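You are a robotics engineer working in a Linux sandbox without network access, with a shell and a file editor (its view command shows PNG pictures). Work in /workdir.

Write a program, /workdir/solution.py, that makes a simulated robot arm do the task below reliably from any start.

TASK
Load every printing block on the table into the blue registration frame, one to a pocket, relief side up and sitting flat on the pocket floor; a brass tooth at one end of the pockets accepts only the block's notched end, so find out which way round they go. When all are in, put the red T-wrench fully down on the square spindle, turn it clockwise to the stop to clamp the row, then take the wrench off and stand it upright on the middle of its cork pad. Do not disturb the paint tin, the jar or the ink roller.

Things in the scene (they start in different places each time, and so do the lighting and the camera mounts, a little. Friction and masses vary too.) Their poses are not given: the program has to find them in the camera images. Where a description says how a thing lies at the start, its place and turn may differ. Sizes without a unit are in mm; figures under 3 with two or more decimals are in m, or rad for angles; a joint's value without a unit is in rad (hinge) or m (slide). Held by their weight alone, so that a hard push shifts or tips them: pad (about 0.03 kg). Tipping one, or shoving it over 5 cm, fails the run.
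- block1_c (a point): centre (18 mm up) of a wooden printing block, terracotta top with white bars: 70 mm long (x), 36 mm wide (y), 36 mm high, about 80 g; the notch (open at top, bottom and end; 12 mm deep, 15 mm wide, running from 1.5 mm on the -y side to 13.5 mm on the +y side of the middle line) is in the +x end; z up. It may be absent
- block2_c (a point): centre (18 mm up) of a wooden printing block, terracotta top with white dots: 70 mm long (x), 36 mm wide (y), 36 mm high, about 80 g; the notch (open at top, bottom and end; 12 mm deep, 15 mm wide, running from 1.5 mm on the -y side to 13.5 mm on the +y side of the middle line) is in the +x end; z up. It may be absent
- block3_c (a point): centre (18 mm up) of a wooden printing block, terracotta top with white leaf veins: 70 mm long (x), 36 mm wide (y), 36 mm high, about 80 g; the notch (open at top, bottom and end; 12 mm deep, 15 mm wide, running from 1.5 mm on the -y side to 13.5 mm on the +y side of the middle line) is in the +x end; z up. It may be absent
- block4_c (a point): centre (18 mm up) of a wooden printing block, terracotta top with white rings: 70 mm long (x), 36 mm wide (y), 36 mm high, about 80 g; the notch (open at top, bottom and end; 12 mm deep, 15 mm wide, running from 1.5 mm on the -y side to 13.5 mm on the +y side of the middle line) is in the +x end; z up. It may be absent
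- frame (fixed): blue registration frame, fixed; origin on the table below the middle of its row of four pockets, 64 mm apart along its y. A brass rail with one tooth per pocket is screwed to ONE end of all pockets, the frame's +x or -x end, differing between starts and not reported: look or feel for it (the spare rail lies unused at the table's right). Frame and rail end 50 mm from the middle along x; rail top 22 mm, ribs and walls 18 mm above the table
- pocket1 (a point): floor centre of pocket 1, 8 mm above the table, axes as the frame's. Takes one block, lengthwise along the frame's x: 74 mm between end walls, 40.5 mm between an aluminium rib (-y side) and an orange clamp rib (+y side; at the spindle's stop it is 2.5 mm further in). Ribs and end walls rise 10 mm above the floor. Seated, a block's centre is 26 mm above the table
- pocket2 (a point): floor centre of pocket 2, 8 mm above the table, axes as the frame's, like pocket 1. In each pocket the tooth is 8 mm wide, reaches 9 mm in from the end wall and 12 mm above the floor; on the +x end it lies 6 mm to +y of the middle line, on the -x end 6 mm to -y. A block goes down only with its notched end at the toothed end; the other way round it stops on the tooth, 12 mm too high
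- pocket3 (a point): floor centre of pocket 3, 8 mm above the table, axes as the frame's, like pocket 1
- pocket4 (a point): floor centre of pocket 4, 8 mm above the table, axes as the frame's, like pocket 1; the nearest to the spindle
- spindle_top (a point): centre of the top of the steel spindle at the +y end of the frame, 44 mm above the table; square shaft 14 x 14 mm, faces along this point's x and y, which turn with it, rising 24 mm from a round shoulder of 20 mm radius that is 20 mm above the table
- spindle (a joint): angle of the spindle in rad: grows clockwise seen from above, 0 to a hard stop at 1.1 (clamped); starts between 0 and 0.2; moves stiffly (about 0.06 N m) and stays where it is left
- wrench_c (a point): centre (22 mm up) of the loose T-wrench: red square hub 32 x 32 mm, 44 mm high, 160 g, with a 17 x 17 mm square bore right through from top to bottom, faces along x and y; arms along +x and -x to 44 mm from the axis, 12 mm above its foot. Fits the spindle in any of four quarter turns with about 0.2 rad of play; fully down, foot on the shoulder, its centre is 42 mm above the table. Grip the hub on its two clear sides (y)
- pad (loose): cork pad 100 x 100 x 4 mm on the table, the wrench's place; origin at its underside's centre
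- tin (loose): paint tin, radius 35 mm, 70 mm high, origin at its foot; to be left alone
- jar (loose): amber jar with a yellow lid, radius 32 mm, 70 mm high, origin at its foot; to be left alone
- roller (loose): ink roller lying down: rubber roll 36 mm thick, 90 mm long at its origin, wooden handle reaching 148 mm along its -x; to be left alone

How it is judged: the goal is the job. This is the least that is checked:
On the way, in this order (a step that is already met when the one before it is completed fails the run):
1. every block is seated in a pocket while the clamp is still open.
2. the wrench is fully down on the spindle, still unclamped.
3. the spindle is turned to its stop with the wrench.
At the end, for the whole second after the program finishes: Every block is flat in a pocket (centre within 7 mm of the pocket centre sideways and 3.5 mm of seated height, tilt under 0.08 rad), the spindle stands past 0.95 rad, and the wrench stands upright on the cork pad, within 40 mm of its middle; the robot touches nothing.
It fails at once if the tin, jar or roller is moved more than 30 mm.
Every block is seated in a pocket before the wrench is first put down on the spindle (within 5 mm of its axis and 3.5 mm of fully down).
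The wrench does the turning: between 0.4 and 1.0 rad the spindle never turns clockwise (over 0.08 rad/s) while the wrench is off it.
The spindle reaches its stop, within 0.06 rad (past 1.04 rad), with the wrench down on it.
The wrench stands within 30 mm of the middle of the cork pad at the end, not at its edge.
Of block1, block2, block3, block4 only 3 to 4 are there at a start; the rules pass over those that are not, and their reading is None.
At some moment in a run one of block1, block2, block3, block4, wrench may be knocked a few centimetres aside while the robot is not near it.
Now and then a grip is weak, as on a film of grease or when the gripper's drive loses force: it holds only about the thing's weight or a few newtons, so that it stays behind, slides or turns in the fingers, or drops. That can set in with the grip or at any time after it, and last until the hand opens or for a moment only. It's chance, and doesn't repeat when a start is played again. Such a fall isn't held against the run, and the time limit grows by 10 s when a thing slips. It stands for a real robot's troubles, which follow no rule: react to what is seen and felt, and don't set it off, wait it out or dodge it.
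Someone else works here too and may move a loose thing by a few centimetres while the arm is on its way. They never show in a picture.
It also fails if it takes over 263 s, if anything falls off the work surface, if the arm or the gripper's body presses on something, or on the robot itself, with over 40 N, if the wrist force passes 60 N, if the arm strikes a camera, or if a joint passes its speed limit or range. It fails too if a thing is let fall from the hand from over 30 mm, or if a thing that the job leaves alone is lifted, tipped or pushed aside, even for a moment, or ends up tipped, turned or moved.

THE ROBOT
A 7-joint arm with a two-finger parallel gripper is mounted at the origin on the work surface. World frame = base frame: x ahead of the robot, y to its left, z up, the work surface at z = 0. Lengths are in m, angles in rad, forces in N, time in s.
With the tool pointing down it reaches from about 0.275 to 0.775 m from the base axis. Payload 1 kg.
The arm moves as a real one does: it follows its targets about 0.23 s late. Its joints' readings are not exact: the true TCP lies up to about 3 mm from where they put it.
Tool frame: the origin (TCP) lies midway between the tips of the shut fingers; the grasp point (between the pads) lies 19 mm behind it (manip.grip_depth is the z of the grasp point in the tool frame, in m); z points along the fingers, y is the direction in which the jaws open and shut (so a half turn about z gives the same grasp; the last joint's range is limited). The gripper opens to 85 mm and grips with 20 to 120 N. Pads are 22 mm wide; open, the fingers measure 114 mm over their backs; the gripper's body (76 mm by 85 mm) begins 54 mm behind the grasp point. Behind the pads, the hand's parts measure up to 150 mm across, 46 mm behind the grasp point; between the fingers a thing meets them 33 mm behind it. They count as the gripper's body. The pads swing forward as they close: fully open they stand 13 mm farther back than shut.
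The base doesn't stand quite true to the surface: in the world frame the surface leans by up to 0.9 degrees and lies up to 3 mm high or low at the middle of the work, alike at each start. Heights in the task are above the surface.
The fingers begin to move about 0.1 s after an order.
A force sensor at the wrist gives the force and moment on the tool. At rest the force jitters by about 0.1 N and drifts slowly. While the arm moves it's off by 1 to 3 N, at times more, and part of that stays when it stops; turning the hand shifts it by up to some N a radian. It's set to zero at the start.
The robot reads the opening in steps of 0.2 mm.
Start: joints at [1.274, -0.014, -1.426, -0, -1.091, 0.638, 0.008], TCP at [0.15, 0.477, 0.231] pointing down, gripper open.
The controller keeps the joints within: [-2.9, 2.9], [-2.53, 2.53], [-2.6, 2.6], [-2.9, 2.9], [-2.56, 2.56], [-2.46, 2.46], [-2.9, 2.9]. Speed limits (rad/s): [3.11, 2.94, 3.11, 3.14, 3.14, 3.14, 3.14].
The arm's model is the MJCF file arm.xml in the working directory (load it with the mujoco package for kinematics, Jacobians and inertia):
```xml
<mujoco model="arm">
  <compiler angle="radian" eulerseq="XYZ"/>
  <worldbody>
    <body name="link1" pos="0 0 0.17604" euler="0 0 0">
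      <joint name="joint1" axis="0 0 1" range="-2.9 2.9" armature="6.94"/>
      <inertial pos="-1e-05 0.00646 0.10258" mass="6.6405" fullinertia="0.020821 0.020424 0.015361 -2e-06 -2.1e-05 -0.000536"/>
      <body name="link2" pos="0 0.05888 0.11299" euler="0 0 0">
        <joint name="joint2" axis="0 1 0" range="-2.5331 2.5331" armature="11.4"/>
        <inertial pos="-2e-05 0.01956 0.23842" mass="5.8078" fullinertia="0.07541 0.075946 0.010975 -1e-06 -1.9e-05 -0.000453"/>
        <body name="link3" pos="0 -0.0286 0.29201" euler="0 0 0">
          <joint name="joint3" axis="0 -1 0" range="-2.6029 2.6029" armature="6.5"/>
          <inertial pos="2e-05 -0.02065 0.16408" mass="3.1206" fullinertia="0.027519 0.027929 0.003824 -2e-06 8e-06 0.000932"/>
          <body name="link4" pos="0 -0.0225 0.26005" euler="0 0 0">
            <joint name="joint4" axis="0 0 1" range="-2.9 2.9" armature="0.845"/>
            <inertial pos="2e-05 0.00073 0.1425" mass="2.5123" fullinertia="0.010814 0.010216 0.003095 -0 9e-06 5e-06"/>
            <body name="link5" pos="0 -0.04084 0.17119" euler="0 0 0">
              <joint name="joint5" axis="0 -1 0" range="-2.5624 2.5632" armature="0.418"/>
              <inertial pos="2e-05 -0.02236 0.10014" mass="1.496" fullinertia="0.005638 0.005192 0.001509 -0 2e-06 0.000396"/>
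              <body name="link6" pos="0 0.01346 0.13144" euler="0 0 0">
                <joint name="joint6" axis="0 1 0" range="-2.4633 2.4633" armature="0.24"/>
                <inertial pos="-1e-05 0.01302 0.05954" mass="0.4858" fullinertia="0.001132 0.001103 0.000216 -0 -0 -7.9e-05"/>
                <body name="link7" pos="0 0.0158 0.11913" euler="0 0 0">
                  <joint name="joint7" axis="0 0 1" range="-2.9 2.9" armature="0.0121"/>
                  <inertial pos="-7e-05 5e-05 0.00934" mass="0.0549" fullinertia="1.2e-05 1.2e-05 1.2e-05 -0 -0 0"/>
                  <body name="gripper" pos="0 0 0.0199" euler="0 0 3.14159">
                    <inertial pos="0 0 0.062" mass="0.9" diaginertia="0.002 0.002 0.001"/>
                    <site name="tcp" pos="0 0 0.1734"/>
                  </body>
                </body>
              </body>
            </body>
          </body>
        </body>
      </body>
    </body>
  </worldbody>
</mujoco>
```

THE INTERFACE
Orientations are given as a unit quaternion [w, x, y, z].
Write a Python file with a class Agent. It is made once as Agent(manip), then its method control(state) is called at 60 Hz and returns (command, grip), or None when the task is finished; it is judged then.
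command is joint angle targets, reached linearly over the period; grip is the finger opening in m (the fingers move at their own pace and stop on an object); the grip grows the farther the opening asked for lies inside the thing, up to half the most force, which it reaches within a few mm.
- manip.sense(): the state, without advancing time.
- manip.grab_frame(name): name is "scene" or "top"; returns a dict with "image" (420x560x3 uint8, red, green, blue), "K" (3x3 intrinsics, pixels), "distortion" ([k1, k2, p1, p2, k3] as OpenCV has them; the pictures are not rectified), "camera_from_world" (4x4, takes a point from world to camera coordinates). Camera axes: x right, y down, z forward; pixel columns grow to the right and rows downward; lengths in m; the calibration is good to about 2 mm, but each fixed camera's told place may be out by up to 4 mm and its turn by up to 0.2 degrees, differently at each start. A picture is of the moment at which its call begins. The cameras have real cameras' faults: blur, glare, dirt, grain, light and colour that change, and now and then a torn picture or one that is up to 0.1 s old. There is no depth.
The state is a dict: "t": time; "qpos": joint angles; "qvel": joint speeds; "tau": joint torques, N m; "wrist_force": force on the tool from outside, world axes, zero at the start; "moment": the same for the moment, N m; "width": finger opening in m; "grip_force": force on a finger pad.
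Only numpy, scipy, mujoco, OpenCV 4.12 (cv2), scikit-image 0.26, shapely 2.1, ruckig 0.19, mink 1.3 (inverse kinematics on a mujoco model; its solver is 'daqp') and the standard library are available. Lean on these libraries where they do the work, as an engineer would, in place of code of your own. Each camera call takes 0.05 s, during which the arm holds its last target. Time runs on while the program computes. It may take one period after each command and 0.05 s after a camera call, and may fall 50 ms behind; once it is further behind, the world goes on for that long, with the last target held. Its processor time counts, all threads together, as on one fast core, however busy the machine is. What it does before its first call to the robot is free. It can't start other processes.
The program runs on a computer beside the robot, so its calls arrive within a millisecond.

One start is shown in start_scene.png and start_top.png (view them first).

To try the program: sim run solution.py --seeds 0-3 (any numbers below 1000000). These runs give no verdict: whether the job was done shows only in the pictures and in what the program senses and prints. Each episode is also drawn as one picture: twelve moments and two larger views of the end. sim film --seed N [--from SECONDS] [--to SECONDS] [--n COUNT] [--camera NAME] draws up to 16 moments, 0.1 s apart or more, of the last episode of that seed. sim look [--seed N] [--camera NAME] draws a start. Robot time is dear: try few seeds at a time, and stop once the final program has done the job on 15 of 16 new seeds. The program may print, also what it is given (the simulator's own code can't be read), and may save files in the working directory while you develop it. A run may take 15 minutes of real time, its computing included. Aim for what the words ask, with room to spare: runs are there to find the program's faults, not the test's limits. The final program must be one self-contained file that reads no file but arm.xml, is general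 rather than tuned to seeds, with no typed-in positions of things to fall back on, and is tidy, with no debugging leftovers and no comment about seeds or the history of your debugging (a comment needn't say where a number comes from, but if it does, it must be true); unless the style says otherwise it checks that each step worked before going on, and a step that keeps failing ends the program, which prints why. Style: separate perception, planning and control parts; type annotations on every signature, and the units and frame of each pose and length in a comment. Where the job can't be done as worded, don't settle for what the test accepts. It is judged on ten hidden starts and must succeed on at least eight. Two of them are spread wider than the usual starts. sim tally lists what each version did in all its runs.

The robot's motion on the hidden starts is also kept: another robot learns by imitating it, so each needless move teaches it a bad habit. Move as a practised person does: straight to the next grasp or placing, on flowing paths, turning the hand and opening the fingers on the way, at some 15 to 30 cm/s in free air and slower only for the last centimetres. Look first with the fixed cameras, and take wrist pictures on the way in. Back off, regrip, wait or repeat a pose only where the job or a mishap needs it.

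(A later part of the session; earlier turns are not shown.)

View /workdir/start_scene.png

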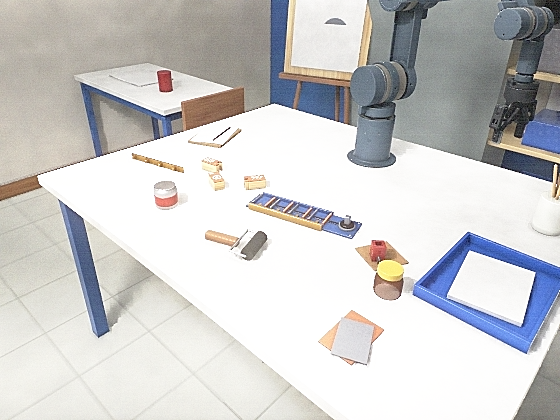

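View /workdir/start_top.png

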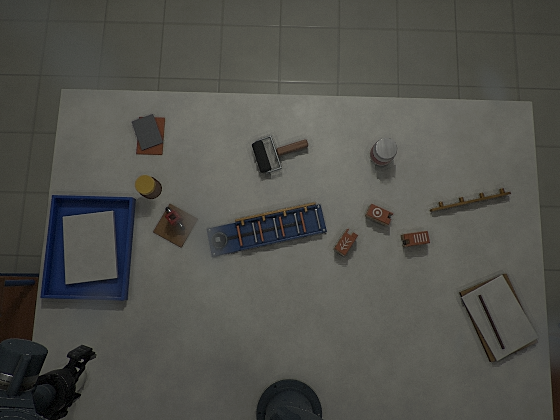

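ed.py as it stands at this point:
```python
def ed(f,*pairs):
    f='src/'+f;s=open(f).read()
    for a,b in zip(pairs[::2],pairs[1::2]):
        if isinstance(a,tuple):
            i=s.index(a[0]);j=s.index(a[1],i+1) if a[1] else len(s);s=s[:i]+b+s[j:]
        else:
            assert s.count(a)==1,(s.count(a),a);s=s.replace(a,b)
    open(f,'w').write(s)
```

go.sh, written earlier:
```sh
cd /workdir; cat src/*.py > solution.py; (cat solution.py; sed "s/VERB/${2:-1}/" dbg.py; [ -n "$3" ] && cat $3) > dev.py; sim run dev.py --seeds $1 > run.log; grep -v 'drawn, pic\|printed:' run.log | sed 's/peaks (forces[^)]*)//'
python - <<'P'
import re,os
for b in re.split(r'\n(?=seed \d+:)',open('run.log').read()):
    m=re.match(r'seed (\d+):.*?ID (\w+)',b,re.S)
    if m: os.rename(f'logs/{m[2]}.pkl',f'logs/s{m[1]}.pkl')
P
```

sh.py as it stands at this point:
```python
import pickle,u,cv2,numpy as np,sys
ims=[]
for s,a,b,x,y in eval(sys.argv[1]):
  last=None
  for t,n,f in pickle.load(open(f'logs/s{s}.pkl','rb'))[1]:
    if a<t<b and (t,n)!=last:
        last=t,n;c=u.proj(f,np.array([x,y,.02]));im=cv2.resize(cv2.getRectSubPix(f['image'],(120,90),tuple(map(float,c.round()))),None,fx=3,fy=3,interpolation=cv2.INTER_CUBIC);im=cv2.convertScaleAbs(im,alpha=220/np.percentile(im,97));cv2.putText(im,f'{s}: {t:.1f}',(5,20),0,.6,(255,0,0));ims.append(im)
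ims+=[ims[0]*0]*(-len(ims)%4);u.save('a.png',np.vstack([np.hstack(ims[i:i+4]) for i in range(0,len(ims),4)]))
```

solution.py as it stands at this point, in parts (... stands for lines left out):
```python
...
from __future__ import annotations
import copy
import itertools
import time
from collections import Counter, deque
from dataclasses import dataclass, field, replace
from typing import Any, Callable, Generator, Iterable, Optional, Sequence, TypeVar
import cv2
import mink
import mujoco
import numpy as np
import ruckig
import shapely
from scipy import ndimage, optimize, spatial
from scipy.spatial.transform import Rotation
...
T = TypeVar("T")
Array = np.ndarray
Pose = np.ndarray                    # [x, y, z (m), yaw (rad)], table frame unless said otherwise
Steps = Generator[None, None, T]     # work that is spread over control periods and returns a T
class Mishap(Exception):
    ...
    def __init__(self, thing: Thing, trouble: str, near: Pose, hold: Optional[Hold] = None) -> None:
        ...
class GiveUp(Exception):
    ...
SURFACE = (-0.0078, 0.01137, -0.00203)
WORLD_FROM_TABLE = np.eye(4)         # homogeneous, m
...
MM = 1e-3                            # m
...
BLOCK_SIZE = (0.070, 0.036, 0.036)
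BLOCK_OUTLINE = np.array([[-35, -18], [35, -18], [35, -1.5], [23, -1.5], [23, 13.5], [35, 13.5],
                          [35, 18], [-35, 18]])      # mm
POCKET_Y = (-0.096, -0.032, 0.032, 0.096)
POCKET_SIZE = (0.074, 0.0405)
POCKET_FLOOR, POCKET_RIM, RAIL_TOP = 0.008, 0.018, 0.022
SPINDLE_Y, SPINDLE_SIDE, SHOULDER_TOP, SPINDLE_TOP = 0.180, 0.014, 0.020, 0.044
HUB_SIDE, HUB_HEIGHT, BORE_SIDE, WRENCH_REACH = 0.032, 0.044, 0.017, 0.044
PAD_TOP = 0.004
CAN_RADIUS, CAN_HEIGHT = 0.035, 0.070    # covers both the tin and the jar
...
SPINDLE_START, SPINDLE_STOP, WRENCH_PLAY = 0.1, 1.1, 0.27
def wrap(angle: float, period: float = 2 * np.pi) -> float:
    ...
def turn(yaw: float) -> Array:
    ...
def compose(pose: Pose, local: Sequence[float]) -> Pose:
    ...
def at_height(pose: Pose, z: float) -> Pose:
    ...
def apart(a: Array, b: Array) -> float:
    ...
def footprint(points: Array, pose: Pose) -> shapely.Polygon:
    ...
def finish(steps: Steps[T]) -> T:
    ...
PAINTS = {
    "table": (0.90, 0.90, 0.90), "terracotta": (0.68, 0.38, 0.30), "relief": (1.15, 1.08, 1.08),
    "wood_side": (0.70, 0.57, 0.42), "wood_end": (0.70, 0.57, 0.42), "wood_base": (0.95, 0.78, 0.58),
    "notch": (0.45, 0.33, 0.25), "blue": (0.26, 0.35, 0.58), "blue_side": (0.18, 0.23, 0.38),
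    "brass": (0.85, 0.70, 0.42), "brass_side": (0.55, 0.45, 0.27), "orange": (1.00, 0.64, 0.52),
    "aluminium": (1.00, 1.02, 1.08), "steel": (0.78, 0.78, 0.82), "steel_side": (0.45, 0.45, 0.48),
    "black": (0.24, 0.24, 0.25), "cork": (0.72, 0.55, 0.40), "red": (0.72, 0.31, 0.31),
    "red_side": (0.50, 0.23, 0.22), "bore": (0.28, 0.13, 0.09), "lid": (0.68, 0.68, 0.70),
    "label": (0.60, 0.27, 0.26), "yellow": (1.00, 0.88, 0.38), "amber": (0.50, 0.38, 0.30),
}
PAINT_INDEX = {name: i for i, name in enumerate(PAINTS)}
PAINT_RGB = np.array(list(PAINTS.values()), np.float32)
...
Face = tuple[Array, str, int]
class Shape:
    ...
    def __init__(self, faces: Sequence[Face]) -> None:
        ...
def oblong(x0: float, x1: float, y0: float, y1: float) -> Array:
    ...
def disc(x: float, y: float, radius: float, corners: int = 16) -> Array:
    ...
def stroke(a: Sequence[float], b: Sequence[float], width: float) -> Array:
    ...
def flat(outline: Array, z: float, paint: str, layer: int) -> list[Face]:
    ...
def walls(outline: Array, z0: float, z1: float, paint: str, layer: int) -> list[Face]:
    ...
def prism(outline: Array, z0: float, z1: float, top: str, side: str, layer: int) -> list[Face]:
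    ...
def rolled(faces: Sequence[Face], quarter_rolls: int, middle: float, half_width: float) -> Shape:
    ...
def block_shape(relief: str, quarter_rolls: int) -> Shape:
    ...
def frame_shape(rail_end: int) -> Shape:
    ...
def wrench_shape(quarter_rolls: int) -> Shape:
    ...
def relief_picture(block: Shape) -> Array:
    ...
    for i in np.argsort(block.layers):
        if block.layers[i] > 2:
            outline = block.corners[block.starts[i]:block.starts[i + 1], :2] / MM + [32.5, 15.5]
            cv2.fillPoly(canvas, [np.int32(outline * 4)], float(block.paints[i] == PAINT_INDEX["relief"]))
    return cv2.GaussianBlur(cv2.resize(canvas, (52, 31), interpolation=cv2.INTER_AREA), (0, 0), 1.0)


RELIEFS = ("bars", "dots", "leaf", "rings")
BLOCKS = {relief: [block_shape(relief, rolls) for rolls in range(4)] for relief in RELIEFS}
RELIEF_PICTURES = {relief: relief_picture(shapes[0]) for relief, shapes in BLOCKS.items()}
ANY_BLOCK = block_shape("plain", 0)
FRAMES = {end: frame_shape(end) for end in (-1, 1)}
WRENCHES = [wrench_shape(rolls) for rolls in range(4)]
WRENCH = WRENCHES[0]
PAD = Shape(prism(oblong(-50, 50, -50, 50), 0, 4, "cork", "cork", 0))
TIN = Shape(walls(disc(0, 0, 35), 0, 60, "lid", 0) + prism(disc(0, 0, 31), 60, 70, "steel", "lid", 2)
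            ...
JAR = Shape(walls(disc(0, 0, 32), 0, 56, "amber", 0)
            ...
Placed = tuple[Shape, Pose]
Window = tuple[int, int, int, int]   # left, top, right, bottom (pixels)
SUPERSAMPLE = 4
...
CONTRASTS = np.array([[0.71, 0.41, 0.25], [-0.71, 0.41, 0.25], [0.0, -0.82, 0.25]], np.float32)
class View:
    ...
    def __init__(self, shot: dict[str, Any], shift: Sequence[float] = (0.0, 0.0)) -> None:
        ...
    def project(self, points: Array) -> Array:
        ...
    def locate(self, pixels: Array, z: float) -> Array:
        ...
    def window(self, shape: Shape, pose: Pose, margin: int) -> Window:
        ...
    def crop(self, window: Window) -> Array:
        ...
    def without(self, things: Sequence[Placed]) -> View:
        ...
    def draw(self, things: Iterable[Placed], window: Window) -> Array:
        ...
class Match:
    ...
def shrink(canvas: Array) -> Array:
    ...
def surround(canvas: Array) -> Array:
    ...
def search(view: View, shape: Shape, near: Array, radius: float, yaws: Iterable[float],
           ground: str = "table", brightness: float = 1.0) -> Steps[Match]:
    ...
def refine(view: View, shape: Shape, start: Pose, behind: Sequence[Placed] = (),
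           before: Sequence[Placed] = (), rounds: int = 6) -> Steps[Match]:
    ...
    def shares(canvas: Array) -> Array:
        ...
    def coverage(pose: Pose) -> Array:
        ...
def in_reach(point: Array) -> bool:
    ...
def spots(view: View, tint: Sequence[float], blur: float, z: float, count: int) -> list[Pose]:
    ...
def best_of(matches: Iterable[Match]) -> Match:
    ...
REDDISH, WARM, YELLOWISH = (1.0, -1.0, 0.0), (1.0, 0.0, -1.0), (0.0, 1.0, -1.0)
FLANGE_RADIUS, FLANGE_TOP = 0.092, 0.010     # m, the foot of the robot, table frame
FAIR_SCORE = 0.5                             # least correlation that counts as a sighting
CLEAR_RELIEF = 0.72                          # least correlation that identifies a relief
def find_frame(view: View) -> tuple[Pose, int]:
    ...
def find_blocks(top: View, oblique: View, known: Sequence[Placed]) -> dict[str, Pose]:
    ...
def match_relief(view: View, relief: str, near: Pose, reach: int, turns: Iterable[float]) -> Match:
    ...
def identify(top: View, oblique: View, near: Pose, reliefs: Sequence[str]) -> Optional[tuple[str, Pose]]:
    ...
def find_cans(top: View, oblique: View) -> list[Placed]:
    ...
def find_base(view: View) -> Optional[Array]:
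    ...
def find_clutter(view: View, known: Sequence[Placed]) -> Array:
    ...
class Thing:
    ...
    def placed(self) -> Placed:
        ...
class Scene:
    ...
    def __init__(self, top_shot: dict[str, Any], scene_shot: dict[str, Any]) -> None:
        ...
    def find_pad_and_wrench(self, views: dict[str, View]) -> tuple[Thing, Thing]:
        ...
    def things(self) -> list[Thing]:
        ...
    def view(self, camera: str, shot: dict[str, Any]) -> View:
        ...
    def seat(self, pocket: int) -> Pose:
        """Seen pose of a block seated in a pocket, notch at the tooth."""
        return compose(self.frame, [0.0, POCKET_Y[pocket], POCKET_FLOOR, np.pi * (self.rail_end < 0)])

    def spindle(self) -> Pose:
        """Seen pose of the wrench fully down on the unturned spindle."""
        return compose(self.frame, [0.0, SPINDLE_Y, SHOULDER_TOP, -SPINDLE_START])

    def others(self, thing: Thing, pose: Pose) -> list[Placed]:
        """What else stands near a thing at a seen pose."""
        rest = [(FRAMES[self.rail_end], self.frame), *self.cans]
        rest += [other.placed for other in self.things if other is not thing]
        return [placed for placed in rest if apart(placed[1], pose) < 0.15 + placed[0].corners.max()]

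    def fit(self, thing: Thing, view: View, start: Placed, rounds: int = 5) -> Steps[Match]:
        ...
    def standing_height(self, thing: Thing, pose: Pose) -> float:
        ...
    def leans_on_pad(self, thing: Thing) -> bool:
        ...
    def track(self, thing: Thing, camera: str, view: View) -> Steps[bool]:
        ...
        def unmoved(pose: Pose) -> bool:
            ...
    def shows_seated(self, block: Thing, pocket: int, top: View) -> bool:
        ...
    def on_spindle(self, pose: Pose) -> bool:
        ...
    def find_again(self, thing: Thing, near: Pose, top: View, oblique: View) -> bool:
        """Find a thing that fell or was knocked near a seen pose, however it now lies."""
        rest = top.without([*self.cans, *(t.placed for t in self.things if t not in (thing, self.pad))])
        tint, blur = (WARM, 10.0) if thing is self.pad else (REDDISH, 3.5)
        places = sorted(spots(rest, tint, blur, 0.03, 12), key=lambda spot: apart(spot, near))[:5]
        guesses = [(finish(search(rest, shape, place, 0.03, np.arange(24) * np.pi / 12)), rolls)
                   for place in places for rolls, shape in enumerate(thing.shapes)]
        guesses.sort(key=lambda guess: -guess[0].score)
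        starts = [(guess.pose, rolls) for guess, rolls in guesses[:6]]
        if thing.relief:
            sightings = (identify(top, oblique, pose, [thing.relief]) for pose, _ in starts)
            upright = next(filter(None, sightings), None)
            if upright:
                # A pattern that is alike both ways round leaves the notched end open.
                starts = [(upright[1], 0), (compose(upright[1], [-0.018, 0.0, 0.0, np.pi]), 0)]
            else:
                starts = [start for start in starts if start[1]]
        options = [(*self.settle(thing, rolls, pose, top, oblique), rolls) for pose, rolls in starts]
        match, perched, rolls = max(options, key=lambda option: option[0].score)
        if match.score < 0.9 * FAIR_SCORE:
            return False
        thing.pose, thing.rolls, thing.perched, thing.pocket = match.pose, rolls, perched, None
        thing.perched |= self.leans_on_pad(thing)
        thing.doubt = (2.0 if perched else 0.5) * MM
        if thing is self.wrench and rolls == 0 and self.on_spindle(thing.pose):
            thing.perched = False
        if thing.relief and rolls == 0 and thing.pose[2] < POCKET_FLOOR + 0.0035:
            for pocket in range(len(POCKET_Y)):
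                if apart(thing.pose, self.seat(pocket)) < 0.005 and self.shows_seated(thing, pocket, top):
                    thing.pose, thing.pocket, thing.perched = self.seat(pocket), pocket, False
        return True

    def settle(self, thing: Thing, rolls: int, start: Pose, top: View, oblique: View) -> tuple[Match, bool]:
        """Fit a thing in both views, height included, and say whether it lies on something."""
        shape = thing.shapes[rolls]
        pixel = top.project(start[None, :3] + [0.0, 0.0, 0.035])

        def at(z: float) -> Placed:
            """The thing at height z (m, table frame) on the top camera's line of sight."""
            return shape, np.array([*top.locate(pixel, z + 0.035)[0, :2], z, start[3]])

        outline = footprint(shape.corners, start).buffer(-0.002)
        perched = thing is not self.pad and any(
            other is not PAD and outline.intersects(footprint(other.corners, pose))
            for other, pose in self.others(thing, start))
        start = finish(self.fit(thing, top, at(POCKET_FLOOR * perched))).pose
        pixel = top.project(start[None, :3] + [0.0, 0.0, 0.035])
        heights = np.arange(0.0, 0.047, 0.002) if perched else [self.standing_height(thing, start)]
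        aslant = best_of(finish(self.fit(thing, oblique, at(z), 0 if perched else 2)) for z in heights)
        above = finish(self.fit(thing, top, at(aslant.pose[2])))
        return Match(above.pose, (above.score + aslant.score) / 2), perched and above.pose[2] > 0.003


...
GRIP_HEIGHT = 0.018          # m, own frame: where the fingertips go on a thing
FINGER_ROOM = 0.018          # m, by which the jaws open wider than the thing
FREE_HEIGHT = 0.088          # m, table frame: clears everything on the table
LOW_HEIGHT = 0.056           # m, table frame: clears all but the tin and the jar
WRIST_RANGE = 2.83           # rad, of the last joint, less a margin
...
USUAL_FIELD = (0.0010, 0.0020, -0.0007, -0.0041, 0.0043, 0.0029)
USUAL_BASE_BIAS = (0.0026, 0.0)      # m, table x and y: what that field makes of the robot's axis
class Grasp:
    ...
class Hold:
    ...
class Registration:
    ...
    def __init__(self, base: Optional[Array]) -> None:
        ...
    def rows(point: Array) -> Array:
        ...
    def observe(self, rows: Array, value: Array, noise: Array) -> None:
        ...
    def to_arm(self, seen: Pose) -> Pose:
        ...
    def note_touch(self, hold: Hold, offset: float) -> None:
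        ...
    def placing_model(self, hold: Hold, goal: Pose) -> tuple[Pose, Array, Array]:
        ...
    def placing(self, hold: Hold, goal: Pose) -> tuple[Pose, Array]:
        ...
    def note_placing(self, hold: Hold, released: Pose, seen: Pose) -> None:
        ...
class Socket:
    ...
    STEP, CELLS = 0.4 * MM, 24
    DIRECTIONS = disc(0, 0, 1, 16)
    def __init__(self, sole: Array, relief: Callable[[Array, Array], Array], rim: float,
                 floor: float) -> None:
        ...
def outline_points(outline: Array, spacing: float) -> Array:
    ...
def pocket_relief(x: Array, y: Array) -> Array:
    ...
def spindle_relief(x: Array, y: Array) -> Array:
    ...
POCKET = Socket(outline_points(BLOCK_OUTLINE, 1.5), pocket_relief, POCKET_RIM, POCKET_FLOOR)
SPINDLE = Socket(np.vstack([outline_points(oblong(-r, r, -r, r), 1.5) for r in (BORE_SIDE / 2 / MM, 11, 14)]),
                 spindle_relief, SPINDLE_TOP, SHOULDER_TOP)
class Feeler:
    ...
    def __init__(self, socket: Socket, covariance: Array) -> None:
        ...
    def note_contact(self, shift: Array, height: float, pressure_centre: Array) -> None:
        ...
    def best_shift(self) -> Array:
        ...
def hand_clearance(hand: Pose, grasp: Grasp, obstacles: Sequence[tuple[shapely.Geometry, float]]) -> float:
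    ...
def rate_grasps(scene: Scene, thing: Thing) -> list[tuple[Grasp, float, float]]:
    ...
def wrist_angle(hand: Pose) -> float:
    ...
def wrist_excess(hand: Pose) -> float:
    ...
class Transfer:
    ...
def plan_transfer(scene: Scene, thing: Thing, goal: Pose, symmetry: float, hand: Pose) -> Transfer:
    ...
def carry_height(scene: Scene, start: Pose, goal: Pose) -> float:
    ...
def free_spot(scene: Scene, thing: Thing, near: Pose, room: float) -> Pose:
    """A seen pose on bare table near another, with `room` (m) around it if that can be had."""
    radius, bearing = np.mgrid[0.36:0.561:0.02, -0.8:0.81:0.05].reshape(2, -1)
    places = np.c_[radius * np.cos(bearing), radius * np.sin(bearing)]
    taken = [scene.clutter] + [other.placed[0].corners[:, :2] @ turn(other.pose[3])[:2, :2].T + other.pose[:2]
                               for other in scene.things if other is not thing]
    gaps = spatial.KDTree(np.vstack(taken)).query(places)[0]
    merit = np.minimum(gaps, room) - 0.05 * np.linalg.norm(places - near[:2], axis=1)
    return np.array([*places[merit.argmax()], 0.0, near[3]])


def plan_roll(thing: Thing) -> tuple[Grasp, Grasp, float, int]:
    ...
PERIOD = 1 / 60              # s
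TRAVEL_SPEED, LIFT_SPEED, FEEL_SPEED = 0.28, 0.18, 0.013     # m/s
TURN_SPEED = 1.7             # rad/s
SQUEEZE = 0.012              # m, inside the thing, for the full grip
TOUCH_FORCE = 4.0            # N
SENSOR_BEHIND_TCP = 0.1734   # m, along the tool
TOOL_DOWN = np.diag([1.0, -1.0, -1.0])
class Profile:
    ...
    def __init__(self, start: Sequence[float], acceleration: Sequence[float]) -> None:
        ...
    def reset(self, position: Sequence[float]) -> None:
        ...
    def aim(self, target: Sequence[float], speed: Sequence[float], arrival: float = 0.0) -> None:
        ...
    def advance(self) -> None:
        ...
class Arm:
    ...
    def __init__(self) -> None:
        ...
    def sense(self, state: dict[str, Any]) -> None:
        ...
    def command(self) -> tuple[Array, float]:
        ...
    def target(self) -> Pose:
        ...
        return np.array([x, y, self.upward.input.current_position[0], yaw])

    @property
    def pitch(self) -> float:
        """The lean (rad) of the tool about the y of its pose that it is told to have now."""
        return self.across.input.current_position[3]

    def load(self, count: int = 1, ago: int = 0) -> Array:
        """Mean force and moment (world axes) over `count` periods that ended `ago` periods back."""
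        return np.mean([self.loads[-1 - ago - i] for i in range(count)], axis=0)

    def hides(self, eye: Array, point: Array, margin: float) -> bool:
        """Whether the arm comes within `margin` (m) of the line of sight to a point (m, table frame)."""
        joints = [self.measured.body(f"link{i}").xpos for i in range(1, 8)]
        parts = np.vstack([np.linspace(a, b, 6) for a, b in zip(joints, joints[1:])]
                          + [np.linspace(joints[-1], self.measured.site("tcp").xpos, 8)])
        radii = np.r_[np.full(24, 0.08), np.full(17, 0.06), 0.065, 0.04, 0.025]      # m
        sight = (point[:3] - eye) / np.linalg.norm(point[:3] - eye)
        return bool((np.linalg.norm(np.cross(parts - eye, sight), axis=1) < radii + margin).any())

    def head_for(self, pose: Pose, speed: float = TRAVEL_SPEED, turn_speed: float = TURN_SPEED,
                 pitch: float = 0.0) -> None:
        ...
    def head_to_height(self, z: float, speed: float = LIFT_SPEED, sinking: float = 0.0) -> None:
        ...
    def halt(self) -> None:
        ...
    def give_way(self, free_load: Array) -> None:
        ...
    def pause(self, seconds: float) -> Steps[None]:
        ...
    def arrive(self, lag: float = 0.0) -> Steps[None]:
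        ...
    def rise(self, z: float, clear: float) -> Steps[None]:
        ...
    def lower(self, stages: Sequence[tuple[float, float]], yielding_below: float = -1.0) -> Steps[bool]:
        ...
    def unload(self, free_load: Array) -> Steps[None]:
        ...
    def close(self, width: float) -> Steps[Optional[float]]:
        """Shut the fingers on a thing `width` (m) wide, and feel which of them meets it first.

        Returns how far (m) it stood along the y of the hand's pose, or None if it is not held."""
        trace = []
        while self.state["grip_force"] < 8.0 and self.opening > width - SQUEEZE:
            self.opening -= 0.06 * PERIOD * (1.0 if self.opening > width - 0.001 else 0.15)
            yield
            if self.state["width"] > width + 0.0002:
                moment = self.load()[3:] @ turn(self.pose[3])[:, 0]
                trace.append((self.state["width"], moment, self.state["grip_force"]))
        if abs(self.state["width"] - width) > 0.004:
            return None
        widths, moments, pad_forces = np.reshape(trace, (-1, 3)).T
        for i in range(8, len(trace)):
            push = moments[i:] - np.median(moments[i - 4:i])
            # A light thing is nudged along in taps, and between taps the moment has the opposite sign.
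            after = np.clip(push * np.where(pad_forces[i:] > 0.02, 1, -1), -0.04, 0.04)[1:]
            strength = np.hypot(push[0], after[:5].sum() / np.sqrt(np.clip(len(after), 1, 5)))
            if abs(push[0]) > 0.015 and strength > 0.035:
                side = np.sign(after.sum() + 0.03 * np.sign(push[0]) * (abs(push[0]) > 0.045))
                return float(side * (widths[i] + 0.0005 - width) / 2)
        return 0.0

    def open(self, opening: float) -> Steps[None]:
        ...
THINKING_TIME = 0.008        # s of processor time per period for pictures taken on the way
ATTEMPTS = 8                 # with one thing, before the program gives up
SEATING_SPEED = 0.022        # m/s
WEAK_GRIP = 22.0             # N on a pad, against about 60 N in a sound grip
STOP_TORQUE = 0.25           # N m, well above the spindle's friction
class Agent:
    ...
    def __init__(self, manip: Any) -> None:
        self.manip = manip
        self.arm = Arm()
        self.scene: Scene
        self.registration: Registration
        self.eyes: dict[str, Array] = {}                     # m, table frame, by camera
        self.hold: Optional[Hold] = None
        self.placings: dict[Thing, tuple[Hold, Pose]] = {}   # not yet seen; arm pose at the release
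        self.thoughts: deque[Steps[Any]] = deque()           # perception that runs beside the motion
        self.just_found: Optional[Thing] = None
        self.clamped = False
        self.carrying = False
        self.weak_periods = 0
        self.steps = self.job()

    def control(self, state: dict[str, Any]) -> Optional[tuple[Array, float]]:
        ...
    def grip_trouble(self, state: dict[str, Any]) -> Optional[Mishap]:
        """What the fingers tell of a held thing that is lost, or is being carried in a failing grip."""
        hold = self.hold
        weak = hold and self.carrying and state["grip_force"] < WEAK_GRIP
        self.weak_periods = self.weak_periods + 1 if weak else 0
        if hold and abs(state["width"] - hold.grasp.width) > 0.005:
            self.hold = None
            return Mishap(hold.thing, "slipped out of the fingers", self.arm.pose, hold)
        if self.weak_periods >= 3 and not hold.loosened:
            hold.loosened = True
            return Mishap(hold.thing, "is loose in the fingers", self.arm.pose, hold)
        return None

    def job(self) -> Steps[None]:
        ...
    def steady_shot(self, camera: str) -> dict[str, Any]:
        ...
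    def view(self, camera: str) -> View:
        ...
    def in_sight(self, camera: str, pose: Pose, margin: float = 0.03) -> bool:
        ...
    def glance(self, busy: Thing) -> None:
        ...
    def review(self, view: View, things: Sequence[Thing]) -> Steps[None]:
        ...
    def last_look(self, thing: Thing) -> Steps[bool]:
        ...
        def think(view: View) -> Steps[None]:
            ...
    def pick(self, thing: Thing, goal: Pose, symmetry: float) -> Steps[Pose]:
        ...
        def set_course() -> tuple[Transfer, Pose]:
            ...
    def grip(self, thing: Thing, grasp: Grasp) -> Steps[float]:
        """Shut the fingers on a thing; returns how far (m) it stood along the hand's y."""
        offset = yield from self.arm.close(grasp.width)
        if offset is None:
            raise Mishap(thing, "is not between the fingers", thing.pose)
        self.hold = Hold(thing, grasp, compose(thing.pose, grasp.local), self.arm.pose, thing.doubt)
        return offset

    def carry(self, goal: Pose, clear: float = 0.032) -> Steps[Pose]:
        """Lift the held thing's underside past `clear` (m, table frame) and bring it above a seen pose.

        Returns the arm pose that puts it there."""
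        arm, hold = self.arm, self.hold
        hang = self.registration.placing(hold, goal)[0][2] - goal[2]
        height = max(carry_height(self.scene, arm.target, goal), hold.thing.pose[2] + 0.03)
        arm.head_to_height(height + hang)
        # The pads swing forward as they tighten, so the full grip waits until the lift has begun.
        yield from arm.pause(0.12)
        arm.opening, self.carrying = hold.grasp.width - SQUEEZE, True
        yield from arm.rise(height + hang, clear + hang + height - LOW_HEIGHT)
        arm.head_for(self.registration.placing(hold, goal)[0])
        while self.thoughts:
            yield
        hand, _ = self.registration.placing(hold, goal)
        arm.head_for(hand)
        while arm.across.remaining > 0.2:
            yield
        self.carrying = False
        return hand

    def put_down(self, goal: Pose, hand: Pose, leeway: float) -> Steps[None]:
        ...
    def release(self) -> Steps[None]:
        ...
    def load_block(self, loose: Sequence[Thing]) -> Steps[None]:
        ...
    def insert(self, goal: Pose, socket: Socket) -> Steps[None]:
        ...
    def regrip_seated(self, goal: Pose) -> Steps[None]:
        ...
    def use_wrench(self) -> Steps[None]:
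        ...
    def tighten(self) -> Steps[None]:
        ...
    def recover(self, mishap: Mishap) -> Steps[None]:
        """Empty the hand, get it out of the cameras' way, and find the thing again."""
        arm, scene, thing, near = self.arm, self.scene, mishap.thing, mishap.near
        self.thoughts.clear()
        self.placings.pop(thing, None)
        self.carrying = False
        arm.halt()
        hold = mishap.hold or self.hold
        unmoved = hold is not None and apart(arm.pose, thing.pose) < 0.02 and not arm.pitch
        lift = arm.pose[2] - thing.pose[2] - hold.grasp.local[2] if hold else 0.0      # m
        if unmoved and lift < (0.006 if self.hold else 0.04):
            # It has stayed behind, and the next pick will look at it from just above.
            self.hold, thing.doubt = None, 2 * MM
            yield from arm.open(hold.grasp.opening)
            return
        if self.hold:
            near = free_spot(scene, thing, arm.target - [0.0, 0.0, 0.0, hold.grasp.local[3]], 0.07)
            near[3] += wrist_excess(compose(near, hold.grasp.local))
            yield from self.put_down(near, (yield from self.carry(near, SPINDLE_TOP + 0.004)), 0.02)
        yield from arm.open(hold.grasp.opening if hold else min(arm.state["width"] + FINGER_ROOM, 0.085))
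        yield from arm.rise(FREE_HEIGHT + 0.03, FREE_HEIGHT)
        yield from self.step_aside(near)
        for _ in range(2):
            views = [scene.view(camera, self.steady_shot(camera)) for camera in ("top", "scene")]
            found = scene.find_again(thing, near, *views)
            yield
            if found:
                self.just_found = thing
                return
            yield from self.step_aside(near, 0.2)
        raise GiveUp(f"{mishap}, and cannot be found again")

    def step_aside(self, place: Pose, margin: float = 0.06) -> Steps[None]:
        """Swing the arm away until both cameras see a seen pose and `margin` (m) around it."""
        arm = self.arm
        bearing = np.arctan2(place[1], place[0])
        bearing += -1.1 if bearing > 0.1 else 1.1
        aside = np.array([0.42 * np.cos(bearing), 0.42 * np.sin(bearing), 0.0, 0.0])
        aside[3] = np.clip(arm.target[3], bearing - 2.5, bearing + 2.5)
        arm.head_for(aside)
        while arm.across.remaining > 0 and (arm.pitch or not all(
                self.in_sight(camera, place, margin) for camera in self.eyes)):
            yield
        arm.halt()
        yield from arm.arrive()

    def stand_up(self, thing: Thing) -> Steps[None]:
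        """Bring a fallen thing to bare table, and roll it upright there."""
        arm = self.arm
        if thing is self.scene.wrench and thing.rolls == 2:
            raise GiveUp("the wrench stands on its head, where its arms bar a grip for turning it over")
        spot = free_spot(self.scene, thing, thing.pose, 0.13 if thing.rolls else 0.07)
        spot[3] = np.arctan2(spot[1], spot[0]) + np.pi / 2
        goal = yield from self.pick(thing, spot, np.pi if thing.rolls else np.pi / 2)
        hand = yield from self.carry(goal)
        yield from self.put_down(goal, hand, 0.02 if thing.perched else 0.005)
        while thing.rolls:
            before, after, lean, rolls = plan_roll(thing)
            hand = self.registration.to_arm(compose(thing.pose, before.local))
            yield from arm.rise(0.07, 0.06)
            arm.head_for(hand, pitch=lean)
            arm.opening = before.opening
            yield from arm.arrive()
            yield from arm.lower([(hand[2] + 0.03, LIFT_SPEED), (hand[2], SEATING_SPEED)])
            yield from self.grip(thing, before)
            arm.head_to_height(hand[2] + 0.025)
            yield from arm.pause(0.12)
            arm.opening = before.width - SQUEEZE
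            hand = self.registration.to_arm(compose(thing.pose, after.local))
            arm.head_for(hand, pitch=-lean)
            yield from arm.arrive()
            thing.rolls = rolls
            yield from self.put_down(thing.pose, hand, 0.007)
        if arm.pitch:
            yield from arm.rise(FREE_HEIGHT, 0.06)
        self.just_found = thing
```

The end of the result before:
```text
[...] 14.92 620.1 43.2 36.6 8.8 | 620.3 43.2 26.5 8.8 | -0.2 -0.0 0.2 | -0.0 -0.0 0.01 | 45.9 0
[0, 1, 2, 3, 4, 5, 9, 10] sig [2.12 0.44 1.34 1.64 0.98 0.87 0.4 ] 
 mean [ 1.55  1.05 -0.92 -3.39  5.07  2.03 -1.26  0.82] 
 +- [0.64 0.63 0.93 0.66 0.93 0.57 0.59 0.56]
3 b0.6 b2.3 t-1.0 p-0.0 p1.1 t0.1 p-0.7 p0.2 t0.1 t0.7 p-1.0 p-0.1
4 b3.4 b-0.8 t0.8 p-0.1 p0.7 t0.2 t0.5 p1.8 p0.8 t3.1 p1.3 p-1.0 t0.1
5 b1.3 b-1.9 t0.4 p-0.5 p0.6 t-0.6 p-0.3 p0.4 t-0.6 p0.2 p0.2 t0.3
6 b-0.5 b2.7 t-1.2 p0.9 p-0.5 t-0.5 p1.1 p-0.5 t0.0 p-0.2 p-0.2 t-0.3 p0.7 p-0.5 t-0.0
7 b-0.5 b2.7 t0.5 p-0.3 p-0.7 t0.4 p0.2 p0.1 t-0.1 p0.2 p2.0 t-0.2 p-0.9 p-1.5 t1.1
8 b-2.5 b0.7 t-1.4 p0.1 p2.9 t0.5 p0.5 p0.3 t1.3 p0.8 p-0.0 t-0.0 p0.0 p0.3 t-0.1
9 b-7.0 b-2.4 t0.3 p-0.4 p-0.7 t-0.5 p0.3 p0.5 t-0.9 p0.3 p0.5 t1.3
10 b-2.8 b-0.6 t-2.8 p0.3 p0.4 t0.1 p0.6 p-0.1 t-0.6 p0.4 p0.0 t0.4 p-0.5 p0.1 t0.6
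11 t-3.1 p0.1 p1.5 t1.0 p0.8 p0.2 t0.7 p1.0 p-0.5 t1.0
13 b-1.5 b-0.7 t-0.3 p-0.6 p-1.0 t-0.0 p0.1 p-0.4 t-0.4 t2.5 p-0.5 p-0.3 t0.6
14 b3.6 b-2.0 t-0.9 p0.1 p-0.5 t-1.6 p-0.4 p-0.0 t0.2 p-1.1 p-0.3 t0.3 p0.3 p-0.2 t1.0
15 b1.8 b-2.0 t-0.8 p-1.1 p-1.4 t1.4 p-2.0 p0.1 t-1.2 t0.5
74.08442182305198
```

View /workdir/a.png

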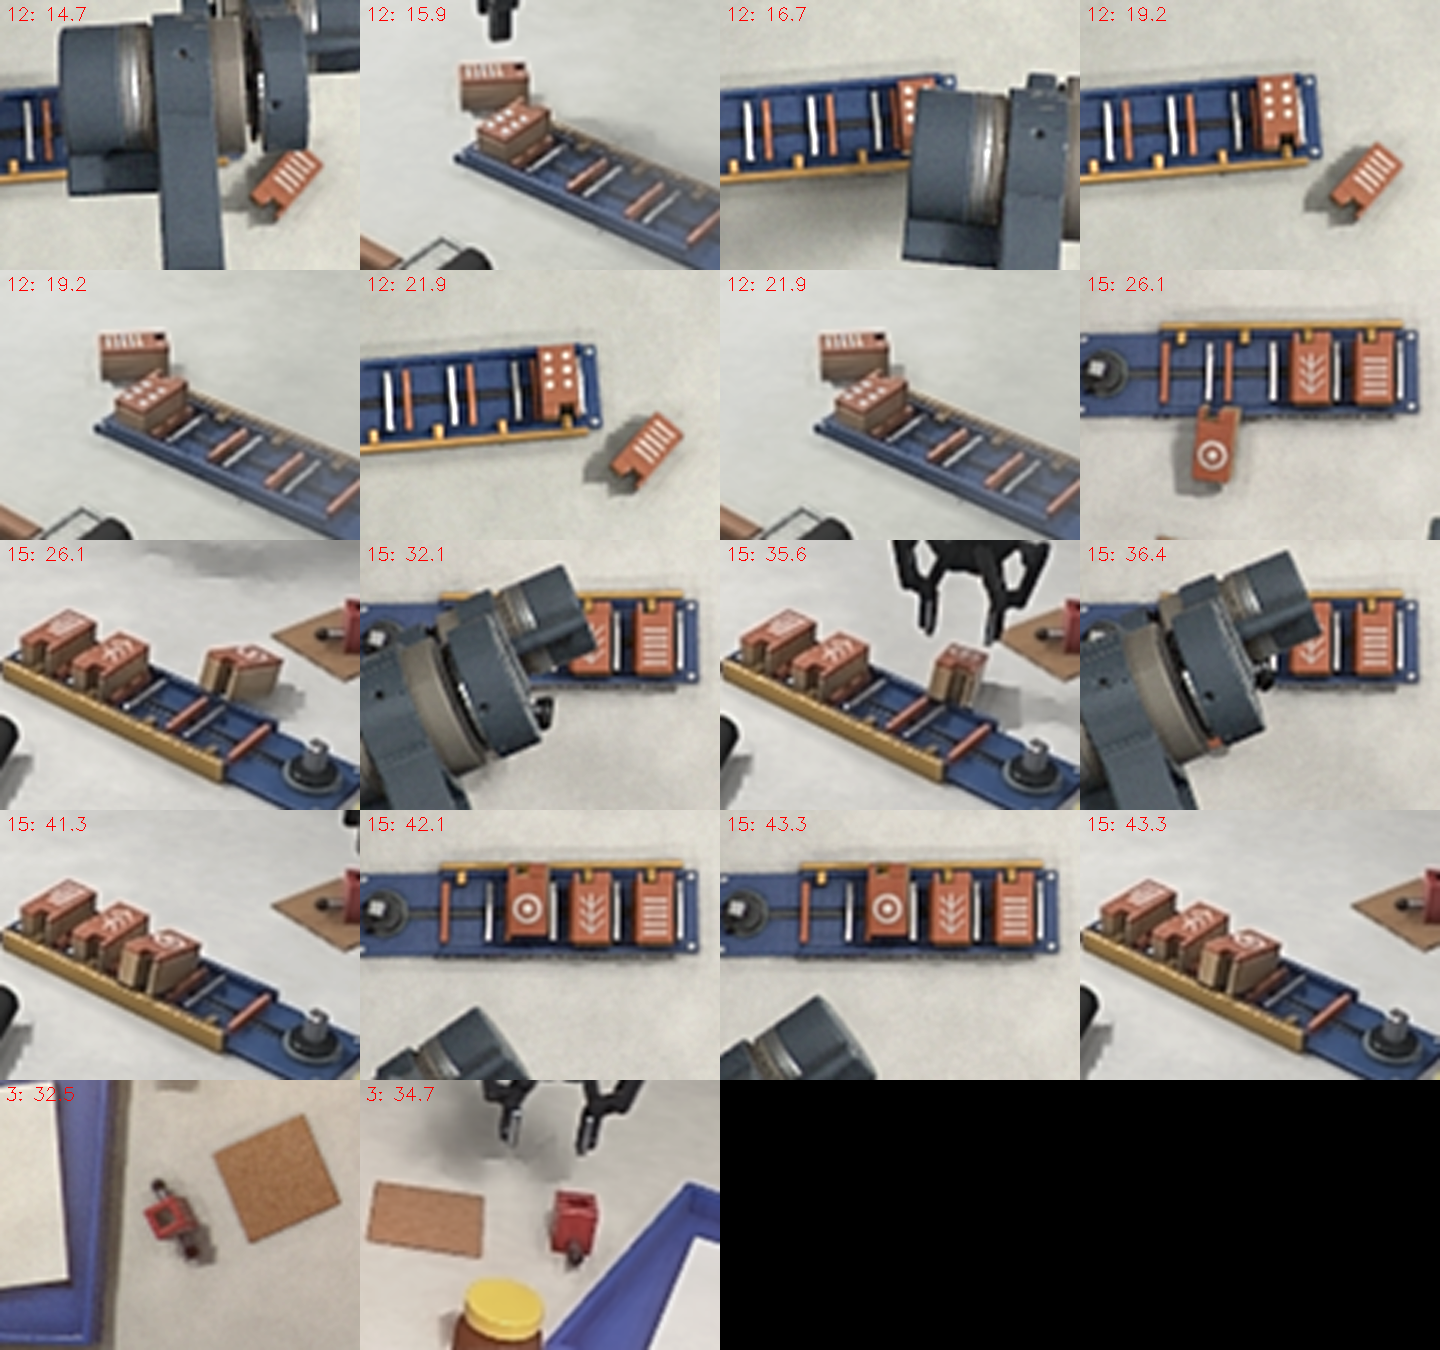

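```bash
cd /workdir; export OMP_NUM_THREADS=1; python - <<'E'
from ed import ed
ed('e_plan.py',('    taken = [scene.clutter]','    merit ='),'''    taken = [footprint(shape.corners, pose) for shape, pose in scene.others(thing, near, 1.0)]
    gaps = np.minimum(shapely.distance(shapely.points(places), shapely.union_all(taken)),
                      spatial.KDTree(scene.clutter).query(places)[0])
''')
ed('d_scene.py','pose: Pose) -> list[Placed]:\n        """What else stands near a thing at a seen pose."""','pose: Pose, radius: float = 0.17) -> list[Placed]:\n        """What else reaches to within about `radius` (m) of a thing at a seen pose."""','< 0.15 + placed','< radius + placed',
('        rest = top.without([*self.cans','        options = [(*self.settle'),'''        if thing.pocket is not None and self.shows_seated(thing, thing.pocket, top):
            return True
        rest = top.without([*self.cans, *(t.placed for t in self.things if t not in (thing, self.pad))])
        tint, blur = (WARM, 10.0) if thing is self.pad else (REDDISH, 3.5)
        places = sorted(spots(rest, tint, blur, 0.03, 30), key=lambda spot: apart(spot, near))[:6]
        places.append(at_height(near, 0.0))
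        upright = best_of(match_relief(top, thing.relief, place, 36, np.arange(64) * np.pi / 32)
                          for place in places if thing.relief)
        if upright.score > CLEAR_RELIEF:
            # A pattern that is alike when turned about its middle leaves the yaw open.
            middle = compose(upright.pose, [RELIEF_MIDDLE, 0.0, 0.0, 0.0])
            poses = [compose(middle + [0.0, 0.0, 0.0, angle], [-RELIEF_MIDDLE, 0.0, 0.0, 0.0])
                     for angle in np.linspace(0, 2 * np.pi, 36 if thing.relief == "rings" else 2, False)]
            guesses = [(finish(self.fit(thing, top, (thing.shapes[0], pose), 0)), 0) for pose in poses]
        else:
            guesses = []
            for place, (rolls, shape) in itertools.product(places, enumerate(thing.shapes)):
                rough = finish(search(rest, shape, place, 0.03, np.arange(24) * np.pi / 12, self.ground(thing, place)))
                guesses.append((finish(self.fit(thing, top, (shape, rough.pose), 2)), rolls))
        starts = [(guess.pose, rolls) for guess, rolls in sorted(guesses, key=lambda g: -g[0].score)[:5]]
''','    def settle','''    def ground(self, thing: Thing, pose: Pose) -> str:
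        """The paint that shows around a thing at a seen pose."""
        for paint, shape, place in (("blue", FRAMES[self.rail_end], self.frame), ("cork", *self.pad.placed)):
            if thing is not self.pad and shapely.contains_xy(footprint(shape.corners, place), *pose[:2]):
                return paint
        return "table"

    def settle''')
ed('b_models.py','RELIEFS = (','RELIEF_MIDDLE = -0.009       # m, along a block\'s x\nRELIEFS = (')
ed('f_ctl.py','np.r_[np.full(24, 0.08), np.full(17, 0.06), 0.065, 0.04, 0.025]','np.repeat([0.08, 0.115, 0.075, 0.06, 0.035], [22, 8, 6, 6, 2])',
'''        trace = []
''','''        trace, shut_for = [], 0.0
''','''            self.opening -= 0.06 * PERIOD * (1.0 if self.opening > width - 0.001 else 0.15)
''','''            if self.opening > width - 0.0005 or shut_for > 0.15:
                self.opening -= 0.06 * PERIOD
            else:
                shut_for += PERIOD
''','"""Shut the fingers on a thing','"""Shut the fingers lightly on a thing','    def load(self','''    @property
    def leaning(self) -> bool:
        """Whether the tool is told to lean at all."""
        return abs(self.pitch) > 0.01

    def load(self''')
ed('g_job.py','and not arm.pitch','and not arm.leaning','(arm.pitch or','(arm.leaning or','if arm.pitch:','if arm.leaning:',
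'''        self.carrying = False
        self.weak_periods = 0
''','''        self.carried_since = np.inf                          # s; infinite while nothing is carried
        self.weak_periods = 0
''','''        weak = hold and self.carrying and state["grip_force"] < WEAK_GRIP
''','''        carried = state["t"] - self.carried_since
        weak = hold and carried > 0 and state["grip_force"] < (WEAK_GRIP if carried > 0.15 else 7.0)
''','''        yield from arm.pause(0.12)
        arm.opening, self.carrying = hold.grasp.width - SQUEEZE, True''','''        yield from arm.pause(0.18)
        arm.opening, self.carried_since = hold.grasp.width - SQUEEZE, arm.state["t"]''',
'        self.carrying = False\n        return hand','        self.carried_since = np.inf\n        return hand','        self.carrying = False\n        arm.halt','        self.carried_since = np.inf\n        arm.halt',
'arm.pause(0.12)','arm.pause(0.18)','else 0.04):','else 0.06):','''        if self.hold:
            near = free''','''        if unmoved and self.hold and not thing.perched:
            yield from self.put_down(thing.pose, self.registration.placing(hold, thing.pose)[0], 0.01)
            return
        if self.hold:
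            near = free''')
E
cat src/*.py > solution.py; cat > t8.py <<'E'
from solution import *
import pickle
for s in (4,5,11,12,13,14,15):
    L,S=pickle.load(open(f'logs/s{s}.pkl','rb'));sc=Scene(S[0][2],S[3][2]);arm=Arm();ts=np.array([l['t'] for l in L]);seen={};o=[]
    for t,n,f in S[6:]:
        if n!='top':continue
        v=View(f);arm.sense(L[np.abs(ts-t).argmin()])
        for b in sc.blocks:
            for p in range(4):
                ok=sc.shows_seated(b,p,v)
                if ok: seen[b]=p
                elif seen.get(b)==p: o.append(max([m for m in range(-80,100,5) if not arm.hides(v.eye,at_height(sc.seat(p),.03),m*MM)],default=-99))
    print(s,sorted(o)[-3:])
    if s==12:
        arm.sense(L[np.abs(ts-16.7).argmin()]);print(max(m for m in range(-80,100,5) if not arm.hides(v.eye,at_height(sc.seat(0),.03),m*MM)))
        b=[b for b in sc.blocks if b.relief=='dots'][0];t0=time.time();print(sc.find_again(b,sc.seat(0),View(S[-4][2]),sc.view('scene',S[-1][2])),b.pose,b.pocket,time.time()-t0)
E
python t8.py
cat > inj_roll.py <<'E'

_lb=_A.load_block;_uw=_A.use_wrench
def topple(s,t):
    global plan_roll
    _pd=s.put_down
    def pd(*a):
        yield from _pd(*a);del s.put_down;t.rolls=1 if s.scene.rail_end>0 else 3
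    s.put_down=pd
    yield from s.stand_up(t);P('TOPPLED');s.just_found=None
    raise Mishap(t,'toppled',t.pose)
def lb(s,loose):
    if not G.get('b'): G['b']=1;yield from topple(s,loose[0])
    yield from _lb(s,loose)
def uw(s):
    if not G.get('w'): G['w']=1;yield from topple(s,s.scene.wrench)
    yield from _uw(s)
_A.load_block=lb;_A.use_wrench=uw
E
bash go.sh 15-16 0 inj_roll.py
```

```text
4 [-99, -99, -80]
5 [-99, -99]
11 [-99]
12 []
-15
True [0.62010406 0.04337525 0.008      3.23064585] 0 0.3123972415924072
13 [-99, -99, -75]
14 [-99, -70, -60]
15 [-30, -30, -25]
seed 15: stopped at 12.92 s: joint 6 passed its speed limit (12.92 s, 1.23 s of it while the program computed)
  : {'wrist_N': 28.26, 'joint_speed': 1.11}
seed 16: stopped at 263.01 s: out of time (263.01 s, 11.25 s of it while the program computed)
  : {'wrist_N': 38.65, 'joint_speed': 0.68}; upsets: ['block1 was moved 20 mm at 50.1 s']
    16.9 TOPPLED
    Trying again: the block with leaf toppled.
    16.9  MISHAP the block with leaf toppled [ 498.1   66.    22.9 1668.4]
    19.6  FOUND the block with leaf True [498.2  49.8   0.   92.8] 2 False None
    51.2  track the block with bars scene True [21.6 -0.9  0.  35.7]
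    52.4  track the block with leaf top True [ -6.3  -2.4   0.  -24.8]
    56.3  CONTACT at [-0.5 -0. ] h 17.6 cop [37.9  3. ] next [-3.6  0.4]
    65.3  CONTACT at [-0.5  0.1] h 19.6 cop [29.4  2.7] next [ 2.  -4.4]
    67.7  CONTACT at [ 0.3 -0.8] h 19.4 cop [28.2  5.7] next [-5.6  2. ]
    69.2  CONTACT at [-5.5  2.1] h 19.3 cop [32.   3.4] next [-0.4 -5.2]
    70.8  CONTACT at [-0.8 -5. ] h 19.4 cop [32.9 13.5] next [-5.6 -2.8]
    72.6  CONTACT at [-6. -3.] h 19.1 cop [26.7  6. ] next [-7.2  3.6]
    73.9  CONTACT at [-7.2  3.5] h 18.1 cop [-9.8  8.8] next [ 2.4 -7.6]
    Trying again: the block with leaf does not go down.
    75.1  MISHAP the block with leaf does not go down [637.2  99.   41.8  62.3]
    81.0  FOUND the block with leaf True [515.9  79.1   0.   83.1] 2 False None
    115.3  CONTACT at [-0.5  0.1] h 19.6 cop [28.8  4.7] next [-6.4  0.4]
    117.9  CONTACT at [-6.2  0.2] h 19.4 cop [38.1  4.7] next [-1.6 -4.4]
    119.5  CONTACT at [-2.  -4.5] h 19.5 cop [27.3 10.3] next [-7.6  2. ]
    122.2  CONTACT at [-7.8  1.8] h 18.1 cop [-14.3   8.3] next [-4.   4.4]
    123.7  CONTACT at [-4.3  4.3] h 19.8 cop [32.2 -2.6] next [-8.  -0.8]
    125.5  CONTACT at [-9.2 -0.8] h 17.9 cop [-30.9  -4.2] next [ 0.4 -7.6]
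    Trying again: the block with leaf does not go down.
    126.6  MISHAP the block with leaf does not go down [638.5 101.1  41.9  64. ]
    132.6  FOUND the block with leaf True [514.4  77.6   0.   49.2] 2 False None
    167.3  CONTACT at [-0.6  0. ] h 19.5 cop [30.8  3.1] next [-4.8  0.4]
    169.9  CONTACT at [-4.4  0.1] h 19.3 cop [31.9  1.7] next [-7.2  0.4]
    171.4  CONTACT at [-8.6  0.2] h 18.4 cop [-2.4 46.3] next [ 0.4 -4.4]
    172.4  CONTACT at [-6.8 -2.4] h 18.8 cop [27.5 -5.8] next [ 0.4 -6. ]
    174.1  CONTACT at [-7.4 -4.1] h 18.0 cop [ 18.6 -18.7] next [2.  4.8]
    175.8  CONTACT at [-6.8  3.6] h 18.8 cop [33.6  9.2] next [ 1.6 -6. ]
    Trying again: the block with leaf does not go down.
    176.6  MISHAP the block with leaf does not go down [641.6  95.7  39.4  61.4]
    182.5  FOUND the block with leaf True [514.2  78.4   0.   16. ] 2 False None
    217.6  CONTACT at [-0.5  0.1] h 19.6 cop [30.5  7.5] next [-6.   0.4]
    220.2  CONTACT at [-5.7  0.2] h 19.5 cop [31.8  7.1] next [-6.4  4.4]
    221.8  CONTACT at [-8.2  4.2] h 18.8 cop [31.4 -4. ] next [-7.2 -2. ]
    223.2  CONTACT at [-8.   0.1] h 17.6 cop [-31.9   0.2] next [-4.  -2.4]
    224.3  CONTACT at [-8.  -0.5] h 18.9 cop [27.3 -9. ] next [-0.   7.6]
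    225.9  CONTACT at [-0.1  7.5] h 19.6 cop [29.7 -1. ] next [ 1.2 -4.4]
    Trying again: the block with leaf does not go down.
    226.9  MISHAP the block with leaf does not go down [634.   94.8  41.8  62.4]
    232.8  FOUND the block with leaf True [513.8  78.7   0.   45.5] 2 False None
2 run
```

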